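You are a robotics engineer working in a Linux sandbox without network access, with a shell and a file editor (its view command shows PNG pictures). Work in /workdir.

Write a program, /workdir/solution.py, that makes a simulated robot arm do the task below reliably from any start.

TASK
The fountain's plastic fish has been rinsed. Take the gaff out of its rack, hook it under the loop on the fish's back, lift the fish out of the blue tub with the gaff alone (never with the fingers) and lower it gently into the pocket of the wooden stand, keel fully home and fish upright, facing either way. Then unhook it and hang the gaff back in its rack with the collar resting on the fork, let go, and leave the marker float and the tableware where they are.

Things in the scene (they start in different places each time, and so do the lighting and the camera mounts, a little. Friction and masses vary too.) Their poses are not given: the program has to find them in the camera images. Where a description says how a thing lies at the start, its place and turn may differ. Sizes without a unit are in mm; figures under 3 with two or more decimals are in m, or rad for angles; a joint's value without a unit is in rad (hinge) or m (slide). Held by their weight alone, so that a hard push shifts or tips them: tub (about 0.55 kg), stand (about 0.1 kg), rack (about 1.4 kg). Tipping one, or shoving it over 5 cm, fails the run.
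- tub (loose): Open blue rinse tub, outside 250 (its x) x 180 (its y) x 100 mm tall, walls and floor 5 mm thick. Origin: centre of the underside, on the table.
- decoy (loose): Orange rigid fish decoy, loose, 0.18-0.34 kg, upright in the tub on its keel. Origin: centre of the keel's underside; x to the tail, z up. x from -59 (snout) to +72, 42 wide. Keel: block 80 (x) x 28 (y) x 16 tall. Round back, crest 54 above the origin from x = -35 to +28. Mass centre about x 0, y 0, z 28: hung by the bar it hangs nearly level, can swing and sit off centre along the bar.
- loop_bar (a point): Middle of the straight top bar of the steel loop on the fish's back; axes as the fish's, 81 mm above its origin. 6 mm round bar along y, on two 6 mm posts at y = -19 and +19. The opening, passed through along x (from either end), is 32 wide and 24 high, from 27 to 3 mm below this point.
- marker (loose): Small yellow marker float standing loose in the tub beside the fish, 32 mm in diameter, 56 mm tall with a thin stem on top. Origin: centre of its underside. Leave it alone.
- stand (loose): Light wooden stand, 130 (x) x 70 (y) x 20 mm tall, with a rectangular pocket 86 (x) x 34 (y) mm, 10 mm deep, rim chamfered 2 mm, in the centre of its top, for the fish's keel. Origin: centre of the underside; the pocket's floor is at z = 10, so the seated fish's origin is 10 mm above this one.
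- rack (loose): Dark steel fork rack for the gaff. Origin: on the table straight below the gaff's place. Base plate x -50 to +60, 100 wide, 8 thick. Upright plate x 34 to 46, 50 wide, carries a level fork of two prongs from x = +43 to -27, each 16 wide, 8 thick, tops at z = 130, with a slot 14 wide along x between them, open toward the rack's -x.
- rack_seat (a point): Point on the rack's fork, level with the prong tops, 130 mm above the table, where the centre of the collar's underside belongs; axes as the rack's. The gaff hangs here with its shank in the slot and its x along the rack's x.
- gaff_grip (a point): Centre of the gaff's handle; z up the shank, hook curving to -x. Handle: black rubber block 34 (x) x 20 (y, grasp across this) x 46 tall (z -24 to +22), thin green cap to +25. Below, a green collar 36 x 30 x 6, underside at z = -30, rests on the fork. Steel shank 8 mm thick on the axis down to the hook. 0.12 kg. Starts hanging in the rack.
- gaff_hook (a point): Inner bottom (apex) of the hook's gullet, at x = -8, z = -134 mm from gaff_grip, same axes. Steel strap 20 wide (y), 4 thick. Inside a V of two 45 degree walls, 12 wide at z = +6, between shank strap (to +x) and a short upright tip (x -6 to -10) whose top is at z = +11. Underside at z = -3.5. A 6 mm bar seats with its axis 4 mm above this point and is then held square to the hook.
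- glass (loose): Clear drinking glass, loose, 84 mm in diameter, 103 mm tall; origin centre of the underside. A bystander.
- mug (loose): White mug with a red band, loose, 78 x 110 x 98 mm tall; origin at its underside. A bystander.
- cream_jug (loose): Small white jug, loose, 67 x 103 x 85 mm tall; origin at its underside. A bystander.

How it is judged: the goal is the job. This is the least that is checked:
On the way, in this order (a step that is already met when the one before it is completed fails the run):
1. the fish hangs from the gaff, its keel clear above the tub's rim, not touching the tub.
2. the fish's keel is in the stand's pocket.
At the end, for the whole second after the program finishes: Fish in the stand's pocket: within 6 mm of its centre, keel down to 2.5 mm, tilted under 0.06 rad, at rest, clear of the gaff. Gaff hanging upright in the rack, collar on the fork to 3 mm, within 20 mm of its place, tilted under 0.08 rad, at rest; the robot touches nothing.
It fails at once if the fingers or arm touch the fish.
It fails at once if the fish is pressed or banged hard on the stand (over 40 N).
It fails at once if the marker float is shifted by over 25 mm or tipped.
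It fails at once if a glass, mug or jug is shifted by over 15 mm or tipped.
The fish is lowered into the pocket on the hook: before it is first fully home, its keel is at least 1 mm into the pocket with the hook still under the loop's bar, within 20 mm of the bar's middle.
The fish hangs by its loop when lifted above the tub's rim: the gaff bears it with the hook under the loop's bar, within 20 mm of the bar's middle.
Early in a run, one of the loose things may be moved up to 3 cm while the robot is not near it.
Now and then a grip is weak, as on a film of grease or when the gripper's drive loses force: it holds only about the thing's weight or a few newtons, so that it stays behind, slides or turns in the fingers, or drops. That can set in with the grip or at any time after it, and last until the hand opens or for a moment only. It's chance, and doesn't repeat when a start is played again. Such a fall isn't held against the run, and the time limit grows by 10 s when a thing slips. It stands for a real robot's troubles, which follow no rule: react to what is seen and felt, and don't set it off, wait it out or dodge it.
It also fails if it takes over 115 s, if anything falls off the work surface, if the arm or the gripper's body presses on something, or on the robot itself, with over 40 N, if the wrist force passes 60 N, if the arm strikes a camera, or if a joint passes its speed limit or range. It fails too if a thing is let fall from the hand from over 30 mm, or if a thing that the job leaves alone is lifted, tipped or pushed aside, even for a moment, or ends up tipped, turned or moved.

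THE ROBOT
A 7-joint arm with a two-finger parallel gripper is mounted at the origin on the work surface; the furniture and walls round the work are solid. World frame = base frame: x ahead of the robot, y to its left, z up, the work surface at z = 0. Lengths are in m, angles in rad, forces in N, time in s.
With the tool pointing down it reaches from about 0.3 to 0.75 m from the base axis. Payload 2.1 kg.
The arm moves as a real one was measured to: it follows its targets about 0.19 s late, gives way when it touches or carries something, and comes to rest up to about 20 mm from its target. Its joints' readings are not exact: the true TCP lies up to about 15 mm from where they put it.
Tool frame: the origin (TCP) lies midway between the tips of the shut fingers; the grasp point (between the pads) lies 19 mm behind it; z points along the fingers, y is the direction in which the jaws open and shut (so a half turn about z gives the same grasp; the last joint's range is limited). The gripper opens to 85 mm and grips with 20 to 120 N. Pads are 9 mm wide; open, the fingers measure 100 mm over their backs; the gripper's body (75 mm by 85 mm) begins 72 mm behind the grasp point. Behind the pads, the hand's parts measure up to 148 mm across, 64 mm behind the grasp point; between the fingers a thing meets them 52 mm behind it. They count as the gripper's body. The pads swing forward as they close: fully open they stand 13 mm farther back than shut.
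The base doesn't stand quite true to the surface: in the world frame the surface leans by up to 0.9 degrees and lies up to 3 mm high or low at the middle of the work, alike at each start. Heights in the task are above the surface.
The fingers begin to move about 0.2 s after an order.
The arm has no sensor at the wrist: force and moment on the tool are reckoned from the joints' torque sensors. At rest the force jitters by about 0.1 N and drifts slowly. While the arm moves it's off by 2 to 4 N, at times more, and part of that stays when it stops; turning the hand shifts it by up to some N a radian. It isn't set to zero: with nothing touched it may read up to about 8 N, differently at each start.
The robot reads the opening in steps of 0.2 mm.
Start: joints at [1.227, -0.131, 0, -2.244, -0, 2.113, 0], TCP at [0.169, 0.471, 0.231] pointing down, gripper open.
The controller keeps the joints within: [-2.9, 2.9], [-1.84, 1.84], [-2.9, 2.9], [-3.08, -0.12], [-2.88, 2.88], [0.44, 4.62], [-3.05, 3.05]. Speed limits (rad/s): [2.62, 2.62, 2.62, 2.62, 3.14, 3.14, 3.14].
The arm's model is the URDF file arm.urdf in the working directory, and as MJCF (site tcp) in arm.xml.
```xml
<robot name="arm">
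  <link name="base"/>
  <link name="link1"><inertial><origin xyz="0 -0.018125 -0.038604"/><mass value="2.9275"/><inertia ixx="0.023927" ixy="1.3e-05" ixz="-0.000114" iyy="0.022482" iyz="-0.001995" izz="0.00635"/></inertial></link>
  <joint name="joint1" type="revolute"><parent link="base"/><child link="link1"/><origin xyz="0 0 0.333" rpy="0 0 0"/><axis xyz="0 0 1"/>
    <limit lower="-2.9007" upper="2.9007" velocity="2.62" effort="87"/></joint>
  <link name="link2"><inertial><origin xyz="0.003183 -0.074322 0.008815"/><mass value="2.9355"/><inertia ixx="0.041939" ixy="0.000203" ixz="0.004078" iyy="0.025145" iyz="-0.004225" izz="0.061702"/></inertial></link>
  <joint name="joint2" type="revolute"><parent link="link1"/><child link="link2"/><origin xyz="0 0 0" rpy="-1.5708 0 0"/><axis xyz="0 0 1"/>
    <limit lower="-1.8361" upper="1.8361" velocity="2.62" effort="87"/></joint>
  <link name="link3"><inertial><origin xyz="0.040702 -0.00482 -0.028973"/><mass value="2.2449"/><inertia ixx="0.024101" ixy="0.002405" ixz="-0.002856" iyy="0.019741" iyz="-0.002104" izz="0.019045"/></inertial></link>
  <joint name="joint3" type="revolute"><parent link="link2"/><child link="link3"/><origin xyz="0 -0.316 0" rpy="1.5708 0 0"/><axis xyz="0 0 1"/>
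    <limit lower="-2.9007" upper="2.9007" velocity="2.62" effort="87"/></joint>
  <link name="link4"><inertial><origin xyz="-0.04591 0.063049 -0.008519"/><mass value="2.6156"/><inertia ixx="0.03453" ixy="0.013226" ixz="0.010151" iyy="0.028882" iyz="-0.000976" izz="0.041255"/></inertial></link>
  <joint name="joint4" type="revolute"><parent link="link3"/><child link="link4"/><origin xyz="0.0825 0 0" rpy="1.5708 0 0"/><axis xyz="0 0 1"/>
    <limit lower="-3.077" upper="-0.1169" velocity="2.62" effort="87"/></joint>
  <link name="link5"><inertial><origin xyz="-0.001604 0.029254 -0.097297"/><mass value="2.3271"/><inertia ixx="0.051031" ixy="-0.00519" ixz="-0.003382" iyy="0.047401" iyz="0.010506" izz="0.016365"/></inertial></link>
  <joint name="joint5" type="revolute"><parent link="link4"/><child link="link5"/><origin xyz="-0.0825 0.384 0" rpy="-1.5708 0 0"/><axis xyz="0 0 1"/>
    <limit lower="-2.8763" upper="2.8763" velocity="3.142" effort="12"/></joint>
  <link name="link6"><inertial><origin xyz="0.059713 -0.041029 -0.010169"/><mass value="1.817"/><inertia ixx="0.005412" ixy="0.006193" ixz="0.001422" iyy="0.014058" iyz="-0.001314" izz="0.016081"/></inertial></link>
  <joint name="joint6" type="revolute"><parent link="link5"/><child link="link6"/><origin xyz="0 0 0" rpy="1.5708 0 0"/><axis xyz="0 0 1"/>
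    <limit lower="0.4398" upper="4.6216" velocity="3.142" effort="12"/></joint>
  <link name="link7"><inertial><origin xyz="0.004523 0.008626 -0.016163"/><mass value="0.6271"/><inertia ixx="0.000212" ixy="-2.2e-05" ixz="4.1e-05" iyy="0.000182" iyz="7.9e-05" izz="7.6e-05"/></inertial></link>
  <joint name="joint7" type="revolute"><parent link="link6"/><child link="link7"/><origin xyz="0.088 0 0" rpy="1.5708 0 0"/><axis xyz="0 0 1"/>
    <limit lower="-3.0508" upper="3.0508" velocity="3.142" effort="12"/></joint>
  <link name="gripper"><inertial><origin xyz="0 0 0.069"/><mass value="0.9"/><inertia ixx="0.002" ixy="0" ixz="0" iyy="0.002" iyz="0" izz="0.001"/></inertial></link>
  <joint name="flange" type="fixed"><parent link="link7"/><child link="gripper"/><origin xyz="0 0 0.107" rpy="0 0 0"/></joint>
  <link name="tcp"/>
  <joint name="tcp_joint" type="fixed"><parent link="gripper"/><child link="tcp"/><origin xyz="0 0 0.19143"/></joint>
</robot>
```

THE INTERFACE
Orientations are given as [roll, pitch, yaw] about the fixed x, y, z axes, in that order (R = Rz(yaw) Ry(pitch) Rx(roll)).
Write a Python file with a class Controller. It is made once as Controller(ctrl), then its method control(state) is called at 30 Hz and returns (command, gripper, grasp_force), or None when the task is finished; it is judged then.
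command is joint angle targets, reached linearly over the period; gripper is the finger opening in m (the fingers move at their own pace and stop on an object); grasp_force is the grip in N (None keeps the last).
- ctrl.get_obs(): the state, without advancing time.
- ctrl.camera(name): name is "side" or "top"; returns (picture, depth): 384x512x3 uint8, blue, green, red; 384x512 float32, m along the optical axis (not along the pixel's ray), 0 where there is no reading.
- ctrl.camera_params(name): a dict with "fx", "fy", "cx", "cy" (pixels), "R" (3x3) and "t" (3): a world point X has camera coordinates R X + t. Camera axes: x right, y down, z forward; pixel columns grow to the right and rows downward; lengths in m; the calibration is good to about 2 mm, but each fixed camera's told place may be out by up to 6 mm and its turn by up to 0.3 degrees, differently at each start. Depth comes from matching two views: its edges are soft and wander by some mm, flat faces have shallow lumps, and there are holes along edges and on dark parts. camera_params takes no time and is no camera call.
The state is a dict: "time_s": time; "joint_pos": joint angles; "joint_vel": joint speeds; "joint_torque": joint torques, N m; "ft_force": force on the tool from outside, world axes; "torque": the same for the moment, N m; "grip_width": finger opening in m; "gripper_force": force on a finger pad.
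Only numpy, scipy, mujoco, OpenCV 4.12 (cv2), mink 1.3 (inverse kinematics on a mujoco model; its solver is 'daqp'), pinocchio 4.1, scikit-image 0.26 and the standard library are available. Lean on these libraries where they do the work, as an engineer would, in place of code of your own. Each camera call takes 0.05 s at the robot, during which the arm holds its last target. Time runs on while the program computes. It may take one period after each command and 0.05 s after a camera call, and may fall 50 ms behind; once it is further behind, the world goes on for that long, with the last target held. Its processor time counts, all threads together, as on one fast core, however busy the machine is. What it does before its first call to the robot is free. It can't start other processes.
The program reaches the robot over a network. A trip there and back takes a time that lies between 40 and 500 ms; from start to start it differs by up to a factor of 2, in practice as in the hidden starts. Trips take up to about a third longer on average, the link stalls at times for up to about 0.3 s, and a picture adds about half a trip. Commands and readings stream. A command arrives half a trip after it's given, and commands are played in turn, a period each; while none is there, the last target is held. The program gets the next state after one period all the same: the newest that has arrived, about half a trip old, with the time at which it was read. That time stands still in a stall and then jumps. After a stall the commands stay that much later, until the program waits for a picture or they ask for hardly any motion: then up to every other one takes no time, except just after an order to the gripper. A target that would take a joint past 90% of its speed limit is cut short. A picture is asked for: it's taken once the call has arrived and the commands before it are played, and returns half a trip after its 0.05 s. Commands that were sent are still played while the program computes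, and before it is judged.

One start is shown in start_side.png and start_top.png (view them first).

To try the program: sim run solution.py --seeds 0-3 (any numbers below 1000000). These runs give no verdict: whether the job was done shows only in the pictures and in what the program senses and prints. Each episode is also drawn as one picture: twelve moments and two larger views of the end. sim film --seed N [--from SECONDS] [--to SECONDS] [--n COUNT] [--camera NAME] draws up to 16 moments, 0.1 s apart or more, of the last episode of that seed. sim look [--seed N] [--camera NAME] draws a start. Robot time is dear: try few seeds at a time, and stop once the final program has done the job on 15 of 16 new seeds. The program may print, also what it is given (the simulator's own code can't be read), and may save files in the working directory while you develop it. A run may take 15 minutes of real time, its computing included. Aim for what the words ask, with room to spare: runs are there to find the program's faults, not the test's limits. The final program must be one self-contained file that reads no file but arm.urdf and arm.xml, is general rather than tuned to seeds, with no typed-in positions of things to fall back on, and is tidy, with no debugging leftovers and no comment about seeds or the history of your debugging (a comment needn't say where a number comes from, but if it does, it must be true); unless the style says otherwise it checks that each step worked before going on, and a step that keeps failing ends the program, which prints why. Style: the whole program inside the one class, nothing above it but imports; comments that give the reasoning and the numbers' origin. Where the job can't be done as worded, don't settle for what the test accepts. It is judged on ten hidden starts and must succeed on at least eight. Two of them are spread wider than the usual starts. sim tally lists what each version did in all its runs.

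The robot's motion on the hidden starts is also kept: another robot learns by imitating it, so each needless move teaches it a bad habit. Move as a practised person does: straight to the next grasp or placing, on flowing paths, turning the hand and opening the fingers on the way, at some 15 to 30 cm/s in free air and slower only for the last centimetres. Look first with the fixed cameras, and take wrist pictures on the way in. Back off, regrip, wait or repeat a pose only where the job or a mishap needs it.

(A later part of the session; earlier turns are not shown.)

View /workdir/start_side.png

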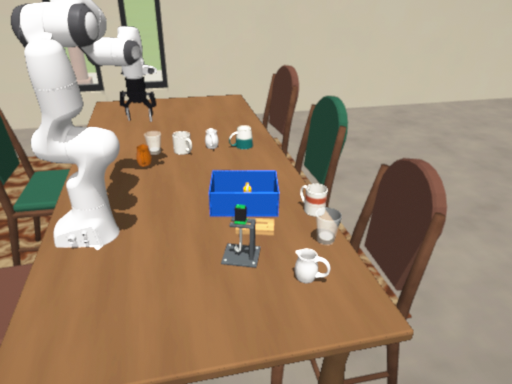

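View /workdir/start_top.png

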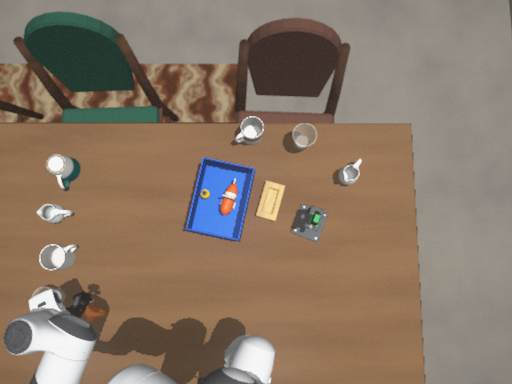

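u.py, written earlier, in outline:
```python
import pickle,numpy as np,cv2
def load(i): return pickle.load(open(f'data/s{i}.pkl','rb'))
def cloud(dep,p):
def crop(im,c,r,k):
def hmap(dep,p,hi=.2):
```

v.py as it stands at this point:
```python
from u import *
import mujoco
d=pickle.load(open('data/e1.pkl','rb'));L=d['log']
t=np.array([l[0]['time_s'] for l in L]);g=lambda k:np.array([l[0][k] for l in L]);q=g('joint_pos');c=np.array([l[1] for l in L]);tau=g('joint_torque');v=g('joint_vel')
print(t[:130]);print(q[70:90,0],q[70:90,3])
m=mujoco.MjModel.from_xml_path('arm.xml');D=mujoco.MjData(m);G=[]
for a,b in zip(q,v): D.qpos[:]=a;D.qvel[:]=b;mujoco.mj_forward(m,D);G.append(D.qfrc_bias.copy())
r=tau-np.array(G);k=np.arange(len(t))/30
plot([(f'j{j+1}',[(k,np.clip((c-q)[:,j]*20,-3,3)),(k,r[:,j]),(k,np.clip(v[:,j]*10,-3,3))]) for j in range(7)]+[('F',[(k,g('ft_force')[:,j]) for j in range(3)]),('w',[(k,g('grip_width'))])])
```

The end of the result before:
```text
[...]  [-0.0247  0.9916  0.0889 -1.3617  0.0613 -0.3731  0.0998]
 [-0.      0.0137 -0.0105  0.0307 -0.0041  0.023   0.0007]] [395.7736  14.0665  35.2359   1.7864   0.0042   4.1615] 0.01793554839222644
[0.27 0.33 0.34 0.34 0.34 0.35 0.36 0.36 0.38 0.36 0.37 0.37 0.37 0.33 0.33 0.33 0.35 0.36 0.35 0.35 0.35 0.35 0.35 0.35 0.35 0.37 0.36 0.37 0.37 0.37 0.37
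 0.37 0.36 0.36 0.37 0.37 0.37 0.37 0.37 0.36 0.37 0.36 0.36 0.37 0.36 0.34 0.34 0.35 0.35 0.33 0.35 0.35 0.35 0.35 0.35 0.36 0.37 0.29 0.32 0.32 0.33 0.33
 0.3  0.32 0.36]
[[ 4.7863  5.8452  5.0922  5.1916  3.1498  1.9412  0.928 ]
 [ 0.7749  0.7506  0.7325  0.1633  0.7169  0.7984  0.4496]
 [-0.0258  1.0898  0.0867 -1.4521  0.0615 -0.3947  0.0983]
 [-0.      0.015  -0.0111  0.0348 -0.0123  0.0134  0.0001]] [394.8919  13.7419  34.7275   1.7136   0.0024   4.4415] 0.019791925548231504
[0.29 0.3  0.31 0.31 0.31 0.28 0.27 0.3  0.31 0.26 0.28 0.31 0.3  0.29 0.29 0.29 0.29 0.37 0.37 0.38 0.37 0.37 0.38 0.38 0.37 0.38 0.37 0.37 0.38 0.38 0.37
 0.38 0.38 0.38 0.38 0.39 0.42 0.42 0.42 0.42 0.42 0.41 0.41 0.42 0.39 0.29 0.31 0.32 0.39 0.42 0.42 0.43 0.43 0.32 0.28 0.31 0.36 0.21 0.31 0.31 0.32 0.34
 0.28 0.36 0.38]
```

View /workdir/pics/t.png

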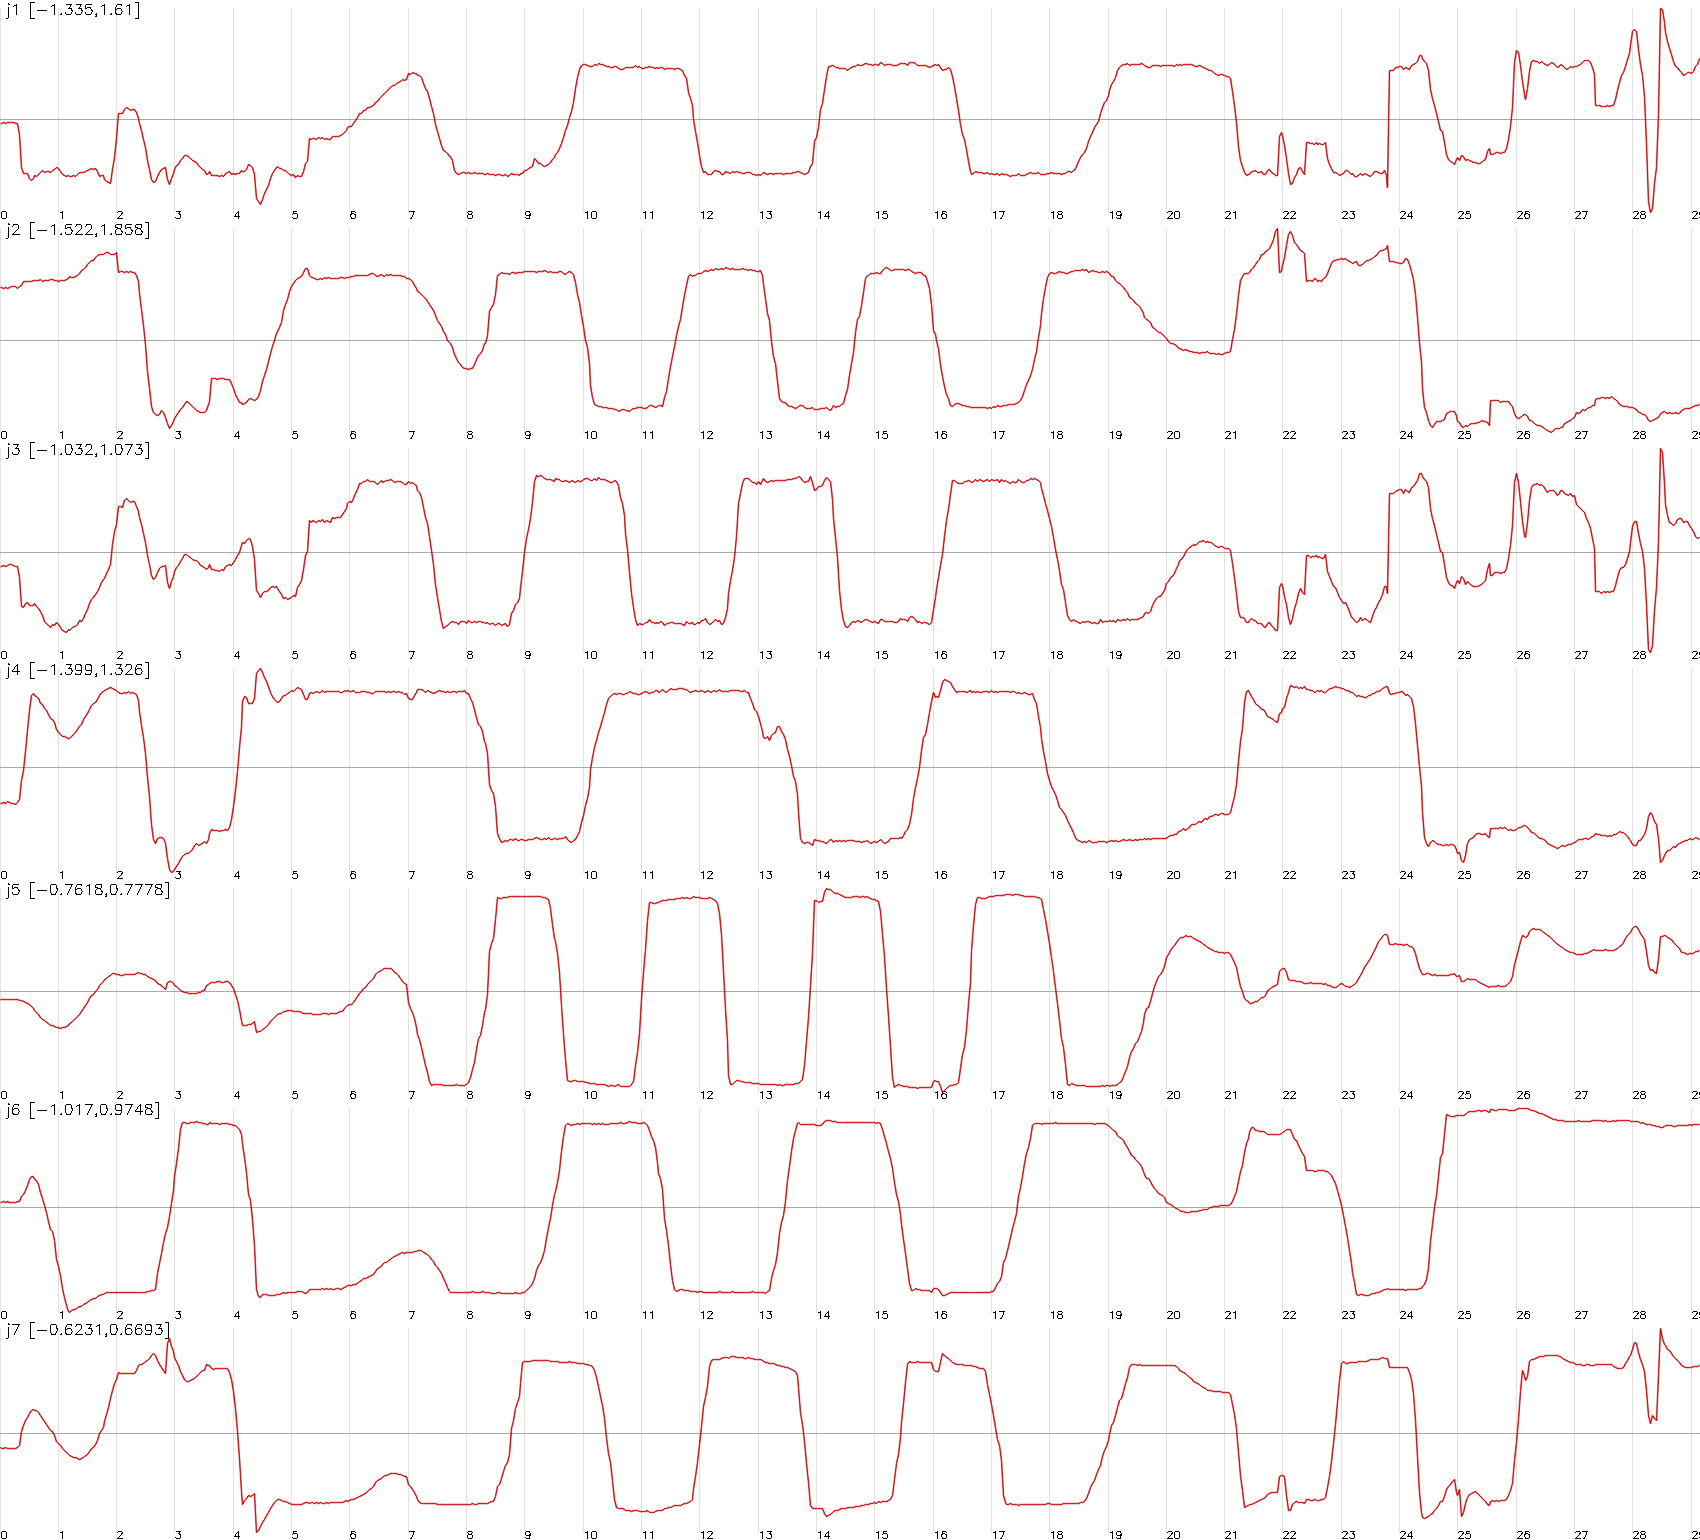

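```bash
cd /workdir; cat >> u.py <<'E'
import mujoco
_m=mujoco.MjModel.from_xml_path('arm.xml');_D=mujoco.MjData(_m)
def fk(q):
    _D.qpos[:]=q;mujoco.mj_kinematics(_m,_D);return _D.site_xpos[0].copy(),_D.site_xmat[0].reshape(3,3).copy()
def proj(X,p):
    c=X@np.array(p['R']).T+p['t'];return c[...,:2]/c[...,2:]*p['fx']+[p['cx'],p['cy']]
E
cat > v.py <<'E'
from u import *
a=pickle.load(open('data/e1.pkl','rb'));b=pickle.load(open('data/e2_1.pkl','rb'));c=pickle.load(open('data/e2_2.pkl','rb'))
cols=[]
for d,i in((b,0),(c,0),(a,5),(a,7),(b,1)):
    p=d['pics'][i];x,R=fk(p['st']['joint_pos'])
    f=lambda n,z,r,k:crop(p[n][0],proj(x+R[:,2]*z,d[n+'_p']).astype(int),r,k)
    g=f('side',-.07,40,5);g=(255*(g/255.)**.7).astype(np.uint8)
    cols.append(np.vstack([f('top',-.38,20,10),f('side',-.38,25,8),g,crop(cv2.applyColorMap(np.clip((cloud(p['side'][1],d['side_p'])[...,1]-x[1])*1500+128,0,255).astype(np.uint8),cv2.COLORMAP_TURBO),proj(x-R[:,2]*.07,d['side_p']).astype(int),40,5)]))
cv2.imwrite('pics/t.png',np.hstack(cols))
E
python v.py
```

View /workdir/pics/t.png

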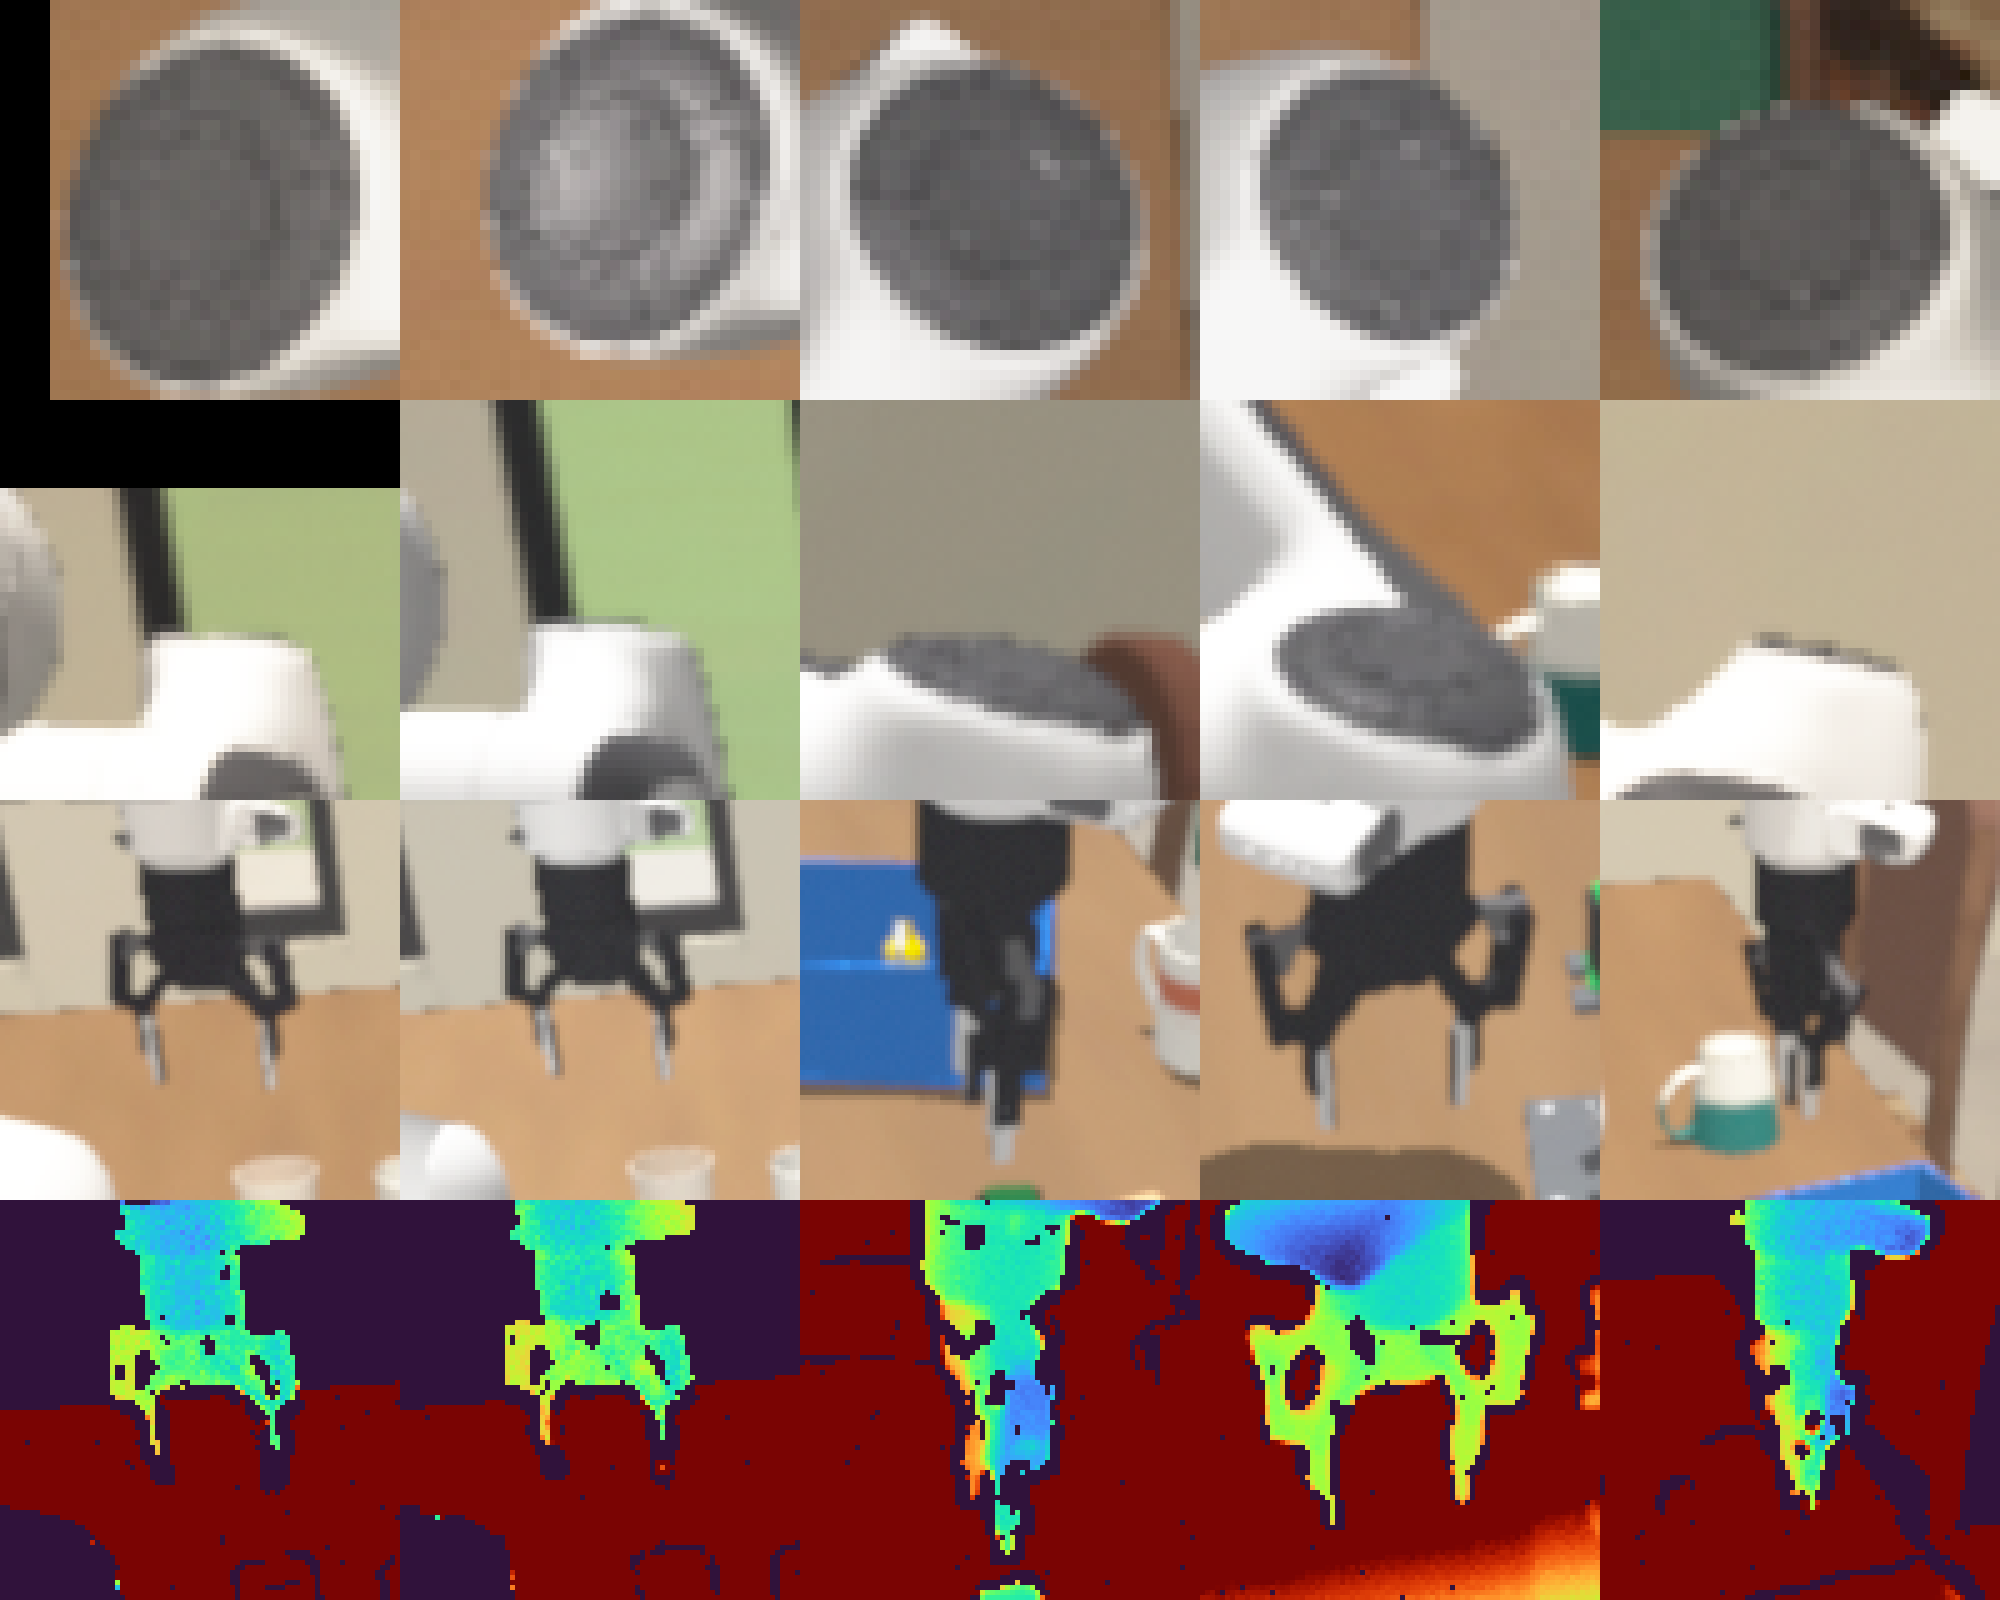

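```bash
cd /workdir; cat > core.py <<'E'
import cv2
import mujoco
import numpy as np
from scipy import ndimage


class Controller:
    TOP, SIDE, BASE, JOINTS = slice(0, 6), slice(6, 12), slice(12, 18), slice(18, 25)
    SLOT = {"tub": slice(25, 31), "stand": slice(31, 37), "rack": slice(37, 43),
            "fish": slice(43, 49), "gaff": slice(49, 55), "grip": slice(55, 61)}
    DISC = np.array([0.0, 0.0, -0.378, 0.037, 0.033, 0.0])
    FLANGE = np.array([0.043, -0.165, 0.0375])
    FISH = np.array([0.024, 0.021])
    NX = 61

    def __init__(self, ctrl):
        self.ctrl = ctrl
        self.model = mujoco.MjModel.from_xml_path("arm.xml")
        self.data = mujoco.MjData(self.model)
        self.lens = {n: ctrl.camera_params(n) for n in ("top", "side")}
        self.x = np.zeros(self.NX)
        sd = np.full(self.NX, 1e-5)
        sd[self.TOP] = sd[self.SIDE] = [0.003] * 3 + [0.0025] * 3
        sd[self.BASE] = [1e-5, 1e-5, 0.01, 0.015, 0.015, 1e-5]
        sd[self.JOINTS] = 0.007
        self.P = np.diag(sd ** 2)

    @staticmethod
    def pose(v):
        T = np.eye(4)
        T[:3, :3] = cv2.Rodrigues(np.array(v[3:], float))[0]
        T[:3, 3] = v[:3]
        return T

    @staticmethod
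    def apply(T, points):
        return np.asarray(points) @ T[:3, :3].T + T[:3, 3]

    @staticmethod
    def box(xs, ys, zs):
        return np.array([(x, y, z) for x in xs for y in ys for z in zs]) / 1000

    @staticmethod
    def ring(a, b, z):
        t = np.linspace(0, 2 * np.pi, 64, endpoint=False)
        return np.c_[a * np.cos(t), b * np.sin(t), np.full(64, z)]

    def hand(self, q, x):
        self.data.qpos[:] = q + x[self.JOINTS]
        mujoco.mj_kinematics(self.model, self.data)
        T = np.eye(4)
        T[:3, :3], T[:3, 3] = self.data.site_xmat[0].reshape(3, 3), self.data.site_xpos[0]
        return self.pose(x[self.BASE]) @ T

    def eye(self, cam, x):
        told = np.eye(4)
        told[:3, :3] = np.transpose(self.lens[cam]["R"])
        told[:3, 3] = -told[:3, :3] @ self.lens[cam]["t"]
        return self.pose(x[self.BASE]) @ told @ self.pose(x[self.TOP if cam == "top" else self.SIDE])

    def project(self, cam, points, x):
        k, E = self.lens[cam], self.eye(cam, x)
        c = (points - E[:3, 3]) @ E[:3, :3]
        return c[..., :2] / c[..., 2:] * (k["fx"], k["fy"]) + (k["cx"], k["cy"]), c[..., 2]

    def unproject(self, cam, uv, height):
        k, E = self.lens[cam], self.eye(cam, self.x)
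        ray = np.c_[(uv - (k["cx"], k["cy"])) / (k["fx"], k["fy"]), np.ones(len(uv))] @ E[:3, :3].T
        return E[:3, 3] + ray * (height - E[2, 3]) / ray[:, 2:]

    def linearise(self, f):
        f0 = f(self.x)
        return f0, np.stack([(f(self.x + d) - f0) / 1e-6 for d in 1e-6 * np.eye(len(self.x))], -1)

    def fuse(self, H, innovation, noise):
        gain = np.linalg.solve(H @ self.P @ H.T + noise, H @ self.P).T
        P = self.P - gain @ H @ self.P
        return self.x + gain @ innovation, (P + P.T) / 2

    def guess(self, name, value, sd):
        s = self.SLOT[name]
        self.x[s] = value
        self.P[s, :] = self.P[:, s] = 0
        self.P[s, s] = np.diag(np.square(sd))

    def shoot(self, cam):
        picture, depth = self.ctrl.camera(cam)
        b, g, r = cv2.split(picture.astype(np.float32))
        return {"cam": cam, "q": self.ctrl.get_obs()["joint_pos"], "depth": depth, "b": b, "g": g, "r": r,
                "near": cv2.erode(np.where(depth > 0, depth, 9).astype(np.float32), np.ones((3, 3)))}

    def cloud(self, shot):
        k, d = self.lens[shot["cam"]], shot["depth"]
        v, u = np.indices(d.shape, np.float32)
        c = np.dstack([(u - k["cx"]) / k["fx"] * d, (v - k["cy"]) / k["fy"] * d, d]).astype(np.float32)
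        return cv2.transform(c, self.eye(shot["cam"], self.x)[:3])

    @staticmethod
    def sample(image, uv):
        return ndimage.map_coordinates(image, [uv[..., 1], uv[..., 0]], order=1, mode="nearest")

    def outline(self, shot, T, solid):
        uv = self.project(shot["cam"], self.apply(T, solid), self.x)[0]
        hull = cv2.convexHull(uv.astype(np.float32), returnPoints=False)[:, 0]
        points, normals = [], []
        for i, j in zip(hull, np.roll(hull, -1)):
            d = uv[j] - uv[i]
            length = np.hypot(*d)
            if length < 3 and len(hull) < 10:
                continue
            for s in np.linspace(1.5, length - 1.5, int(length / 2)) if length > 4 else [length / 2]:
                points.append(solid[i] + (solid[j] - solid[i]) * s / length)
                normals.append((d[1] / length, -d[0] / length))
        return np.array(points), np.array(normals)

    def align(self, shot, place, parts, reach, bias=0.12):
        cam, T = shot["cam"], place(self.x)
        groups = []
        for solid, image, step, keep in parts:
            p, n = self.outline(shot, T, solid)
            uv, z = self.project(cam, self.apply(T, p), self.x)
            seen = self.sample(shot["near"], uv.round()) > z - 0.045
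            if keep:
                seen &= keep(p, n)
            groups.append((p[seen], n[seen], image, step))
        points, normals = (np.vstack([g[i] for g in groups]) for i in (0, 1))
        if len(points) < 8:
            return 0.0
        cuts = np.cumsum([len(g[0]) for g in groups])[:-1]

        def contrast(at):
            return np.vstack([(self.sample(image, a - n[:, None] / 2) - self.sample(image, a + n[:, None] / 2)) / step
                              for a, (_, n, image, step) in zip(np.split(at, cuts), groups)])

        uv, J = self.linearise(lambda x: self.project(cam, self.apply(place(x), points), x)[0])
        H = np.einsum("ni,nij->nj", normals, J)
        shifts = np.mgrid[-reach:reach + 1, -reach:reach + 1].reshape(2, -1).T
        score = np.tanh(contrast(uv[:, None] + shifts).clip(0) / 3).sum(0)
        offset = normals @ shifts[score.argmax()]
        s = np.linspace(-3, 3, 25)
        for spread in (1.0, 0.6, 0.4):
            c = contrast(uv[:, None] + (offset[:, None] + s)[..., None] * normals[:, None]).clip(0)
            peak = (c * np.exp(-s ** 2 / 5)).argmax(1)
            close = c * (abs(s - s[peak, None]) <= 1.5)
            strength = close.max(1)
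            w = (close - strength[:, None] / 2).clip(0) + 1e-9
            error = w @ s / w.sum(1)
            weight = (strength > 1) / (1 + (error / spread) ** 2) ** 2 + 1e-6
            measured = offset + error
            noise = np.diag(0.3 ** 2 / weight) + bias ** 2 * (normals @ normals.T + 1)
            x, P = self.fuse(H, measured, noise)
            offset = H @ (x - self.x)
        support = np.mean((strength > 1) & (abs(measured - offset) < 0.7))
        self.dbg(shot, uv, normals, offset, measured, strength, support)
        if support > 0.5:
            self.x, self.P = x, P
        return support

    def dbg(self, *a):
        pass

    def at(self, name):
        return lambda x: self.pose(x[self.SLOT[name]])

    def level(self, shot):
        p = self.cloud(shot)[::2, ::2].reshape(-1, 3)
        p = p[(abs(p[:, 2]) < 0.03) & (np.hypot(p[:, 0], p[:, 1]) < 0.85) & (p[:, 0] > 0.15)].astype(float)
        A, flat = np.c_[p[:, :2], np.ones(len(p))], np.ones(len(p), bool)
        for limit in (0.015, 0.01, 0.008, 0.008):
            plane = np.linalg.lstsq(A[flat], p[flat, 2], rcond=None)[0]
            flat = abs(p[:, 2] - A @ plane) < limit
        xy = p[flat, :2].mean(0) + p[flat, :2].std(0) * [(1, 1), (1, -1), (-1, 1), (-1, -1)]
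        local = self.apply(np.linalg.inv(self.eye(shot["cam"], self.x)), np.c_[xy, xy @ plane[:2] + plane[2]])
        z, H = self.linearise(lambda x: self.apply(self.eye(shot["cam"], x), local * self.dscale(shot["cam"], x))[:, 2])
        self.x, self.P = self.fuse(H, -z, 0.0006 ** 2 * np.eye(4))

    def dscale(self, cam, x):
        return 1

    def blobs(self, mask, height, least):
        n, labels, stats, _ = cv2.connectedComponentsWithStats(mask.astype(np.uint8))
        for i in range(1, n):
            if stats[i, 4] >= least:
                p = self.unproject("top", np.argwhere(labels == i)[:, ::-1], height)[:, :2]
                centre, size, angle = cv2.minAreaRect((p * 1000).astype(np.float32))
                yaw = np.radians(angle + 90 * (size[1] > size[0]))
                yield np.array(centre) / 1000, (yaw + np.pi / 2) % np.pi - np.pi / 2, np.sort(size)[::-1], p

    def best_blob(self, mask, height, size, least):
        found = [(np.abs(np.log((b[2] + 3) / size)).max(), b) for b in self.blobs(mask, height, least)]
        misfit, blob = min(found, key=lambda f: f[0], default=(9, None))
        return blob if misfit < 0.4 else None

    def parts(self, name, shot):
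        b, g, r = shot["b"], shot["g"], shot["r"]
        if name == "tub":
            return [(self.box((-125, 125), (-90, 90), (0, 100)), b - r, 20, None)]
        if name == "stand":
            return [(self.box((-65, 65), (-35, 35), (20,)), g, 8, None)]
        if name == "rack":
            return [(self.box((-50, 60), (-50, 50), (0, 8)), b - 0.6 * r, 5, None)]
        if name == "cap":
            return [(self.box((-17, 17), (-10, 10), (182, 185)), g - r, 12, None)]
        if name == "fish":
            a, t = np.meshgrid(np.linspace(0, np.pi / 2, 8), np.linspace(0, 2 * np.pi, 32, endpoint=False))
            dome = np.stack([np.sin(a) * self.FISH[0], np.cos(a) * np.cos(t) * self.FISH[1], np.cos(a) * np.sin(t) * self.FISH[1]], -1).reshape(-1, 3)
            body = np.vstack([dome * (-1, 1, 1) + (-0.035, 0, 0.033), dome + (0.028, 0, 0.033)])
            return [(body, r, 15, lambda p, n: p[:, 0] < 0.028)]

    def find(self, name, top, side=None):
        b, g, r = top["b"], top["g"], top["r"]
        cloud = self.cloud(top)
        z = cv2.medianBlur(cloud[..., 2].copy(), 3)
        close = lambda m, k: cv2.morphologyEx(m.astype(np.uint8), cv2.MORPH_CLOSE, np.ones((k, k)))
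        if name == "tub":
            blob = self.best_blob((b > 1.5 * r) & (b > 1.2 * g) & (b > 40), 0.1, (250, 180), 500)
        elif name == "stand":
            hue = g / (r + 1)
            wood = np.median(hue[abs(z) < 0.004])
            blob = self.best_blob(close((hue > wood + 0.06) & (b < 0.87 * g) & (g < 1.05 * r) & (abs(z - 0.015) < 0.02), 3), 0.02, (130, 70), 200)
        elif name == "fish":
            blue = ndimage.binary_fill_holes((b > 1.5 * r) & (b > 1.2 * g) & (b > 40))
            blob = self.best_blob(cv2.morphologyEx((blue & (r > 0.9 * b) & ~((g > 0.8 * r) & (b < 0.5 * g))).astype(np.uint8), cv2.MORPH_OPEN, cv2.getStructuringElement(cv2.MORPH_ELLIPSE, (5, 5))), 0.038, (112, 46), 100)
        else:
            blob = self.best_blob((g > 1.5 * r) & (g > 1.3 * b) & (g > 50) & (abs(z - 0.18) < 0.02), 0.185, (34, 20), 20)
        if blob is None:
            return False
        centre, yaw, _, p = blob
        height = 0
        if name == "fish":
            axis = np.linalg.eigh(np.cov(p.T))[1][:, 1]
            white = self.sample(b / (r + 1), self.project("top", np.c_[p, np.full(len(p), 0.038)], self.x)[0]) > 0.8
            across = abs((p - p.mean(0)) @ (-axis[1], axis[0])) < 0.012
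            axis *= np.sign(np.mean((p[white & across] - p.mean(0)) @ axis))
            centre, yaw, height = p.mean(0) + 0.004 * axis, np.arctan2(axis[1], axis[0]), 0.005
        if name == "rack":
            d = np.vstack([c.reshape(-1, 3) for c in (cloud, self.cloud(side))]) - (*centre, 0)
            d = d[(np.hypot(d[:, 0], d[:, 1]) < 0.06) & (abs(d[:, 2] - 0.125) < 0.012)]
            yaws = np.radians(np.arange(-180, 180, 3))
            u, v = d[:, :2] @ [np.cos(yaws), np.sin(yaws)], d[:, :2] @ [-np.sin(yaws), np.cos(yaws)]
            outside = np.maximum(abs(u - 0.0095) - 0.0345, abs(v) - 0.022).clip(0, 0.01)
            yaw = yaws[outside.sum(0).argmin()]
        value = [*centre, height, 0, 0, yaw]
        for reach in (3, 1):
            x, P = self.x.copy(), self.P.copy()
            self.guess(name, value, [0.01, 0.01, 0, 0, 0, 0.2])
            ok = self.align(top, self.at(name), self.parts(name, top) + (self.parts("cap", top) if name == "rack" else []), reach)
            value = self.x[self.SLOT[name]].copy()
            if reach > 1:
                self.x, self.P = x, P
        return ok

    def see_hand(self, shot, reach):
        q, grey = shot["q"], shot["g"]
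        if shot["cam"] == "top":
            disc = self.ring(*self.DISC[3:5], 0)
            disc[:, 2] = self.DISC[5] * disc[:, 0]
            return self.align(shot, lambda x: self.hand(np.r_[q[:6], -x[self.JOINTS][6]], x),
                              [(disc + self.DISC[:3], -shot["b"], 25, None)], reach, 0.2)
        r, z, rb = self.FLANGE
        body = np.vstack([self.ring(rb, rb, h) for h in (-0.158, -0.128)])
        light = np.maximum(np.maximum(shot["r"], shot["b"]), grey)
        return self.align(shot, lambda x: self.hand(q, x),
                          [(self.ring(r, r, z), grey, 20, lambda p, n: n[:, 1] > 0.9),
                           (body, -light, 8, lambda p, n: abs(p[:, 2] + 0.143) < 0.014)], reach, 0.15)
E
cat > t1.py <<'E'
from u import *
from core import Controller
import time
class Fake:
    def __init__(s,d): s.d=d
    def camera_params(s,n): return s.d[n+'_p']
    def camera(s,n): return s.p[n]
    def get_obs(s): return s.p['st']
tiles=[]
def tile(shot,uv,n,off,meas,st,sup,S=320):
    c=((uv.min(0)+uv.max(0))/2).astype(int);r=int(np.ptp(uv,axis=0).max()/2+9);k=S/(2*r)
    im=cv2.resize(crop(np.dstack([shot[a] for a in 'bgr']).astype(np.uint8),np.clip(c,0,[511,383]),r,1),(S,S),interpolation=cv2.INTER_NEAREST_EXACT)
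    for o,col,m in((off,(0,255,0),st>-1),(meas,(0,0,255),st>1)):
        for p in ((uv+n*o[:,None]-c+r+.5)*k)[m]: cv2.circle(im,tuple(p.astype(int)),1,col,-1)
    cv2.putText(im,'%.2f %.2f'%(sup,np.median(abs(meas-off)[st>1])),(3,14),0,.5,(255,0,255),2);return im
def sheet(tiles,n,fn='pics/t.png'):
    t=tiles+[tiles[0]*0]*(-len(tiles)%n);cv2.imwrite(fn,np.vstack([np.hstack(t[i:i+n]) for i in range(0,len(t),n)]))
class C(Controller):
    def dbg(s,*a): s.last=tile(*a)
def start(c,f,show=True):
    top,side=c.shoot('top'),c.shoot('side');c.level(top);c.level(side);o=[]
    for n in('tub','stand','rack','fish'):
        o.append(c.find(n,top,side)); show and tiles.append(c.last)
        if n!='fish': o.append(c.align(side,c.at(n),c.parts(n,side)+(c.parts('cap',side) if n=='rack' else []),6 if n=='tub' else 3));show and tiles.append(c.last)
    return np.array(o)
if __name__=='__main__':
  for i in range(8):
    d=load(i);f=Fake(d);f.p=dict(top=d['top'][0],side=d['side'][0],st=d['st']);c=C(f);t=time.time()
    print(i,start(c,f),time.time()-t,c.x[14:17]);print(c.x[:12]*1e3,c.x[25:49].reshape(4,6)[:,[0,1,5]].ravel())
  sheet(tiles[:14]+tiles[14:21]+tiles[35:49],7)
E
python t1.py
```

View /workdir/pics/t.png

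```text
0 [1.     1.     1.     1.     0.8545 0.6806 0.8378] 0.17351627349853516 [0.0081 0.0062 0.0104]
[ 0.5599  0.1566  0.5325 -1.5051 -1.6106 -1.6584  0.0477 -1.3622 -0.172  -0.1406  2.3942 -0.1198] [ 0.5261  0.1511 -0.3462  0.5752 -0.1805  0.2053  0.4755 -0.3552 -0.1624  0.5313  0.1327 -0.2361]
1 [0.9896 0.9515 1.     1.     0.7857 0.4935 0.8444] 0.1577308177947998 [0.0115 0.0082 0.0125]
[ 3.1265 -1.8808 -3.026   0.0705  3.515   0.0306 -2.4676  0.4031  3.7257  0.4752 -1.8785 -0.8477] [ 0.6336  0.2088  0.2309  0.6242 -0.1422 -0.174   0.5299 -0.4484 -0.2392  0.6332  0.1835  0.1886]
2 [0.9899 1.     1.     0.907  0.9259 0.9275 0.7647] 0.1403350830078125 [0.0063 0.0042 0.0154]
[ 0.1555  1.0083  0.807   0.0417 -1.8505 -1.3921  0.731  -1.4647 -0.5138 -0.6399  1.6067  2.013 ] [ 0.5255  0.2331 -0.0856  0.5814 -0.1342 -0.0731  0.4505 -0.3017 -0.0862  0.5287  0.2151 -0.3333]
3 [1.     1.     1.     1.     0.8846 0.5738 0.7143] 0.14414405822753906 [0.0092 0.0105 0.0122]
[-2.6028  0.1213  1.5725  1.0562 -1.1729  1.0429  0.6004 -0.5864 -3.8028  1.6906 -1.5833  1.2725] [ 0.4597  0.208   0.2904  0.6057 -0.049   0.2176  0.5531 -0.2775  0.1557  0.4523  0.1815  0.1074]
4 [0.988  1.     1.     1.     0.8814 0.5833 0.8056] 0.14874529838562012 [0.0104 0.0081 0.0108]
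[ 4.0005 -2.1029 -2.4486  0.2784  0.0594 -3.8113 -3.033  -0.3342  4.2014 -2.5146  1.9964  0.6953] [ 0.5051  0.1944 -0.0999  0.6255 -0.17    0.4346  0.388  -0.3246 -0.2582  0.5072  0.1705 -0.2808]
5 [0.9604 0.9888 1.     1.     0.9074 0.7246 0.7561] 0.1491706371307373 [0.0077 0.0075 0.0124]
[ 1.647   0.4135 -3.0095  0.2893 -0.1867 -1.7226  0.4773  1.032   2.7003 -2.4928  1.7975  1.9338] [ 0.615   0.1609 -0.1033  0.443  -0.1833  0.355   0.4991 -0.3461  0.1449  0.5965  0.1381 -0.3352]
6 [0.9877 0.9802 1.     0.9487 0.8519 0.6154 0.7568] 0.1383814811706543 [0.009  0.0097 0.0162]
[-0.3812 -0.6588 -1.6816 -0.1424 -0.879   1.8812 -0.3132  1.1634 -0.1338 -1.5147 -1.7624 -1.0368] [ 0.5093  0.2291 -0.0379  0.6553 -0.0466  0.296   0.5851 -0.2895  0.2824  0.5256  0.2083 -0.1222]
7 [1.     1.     1.     0.8261 0.8704 0.6286 0.7838] 0.13959145545959473 [0.0119 0.0078 0.0151]
[-1.9558  0.5732 -2.9857 -1.9976  0.319   0.0254  1.7785  2.5823 -1.0514  0.172   1.3344 -0.2722] [ 0.4742  0.1291 -0.1328  0.5158 -0.0621  0.006   0.5376 -0.4071  0.0975  0.4647  0.1133  0.0285]
```

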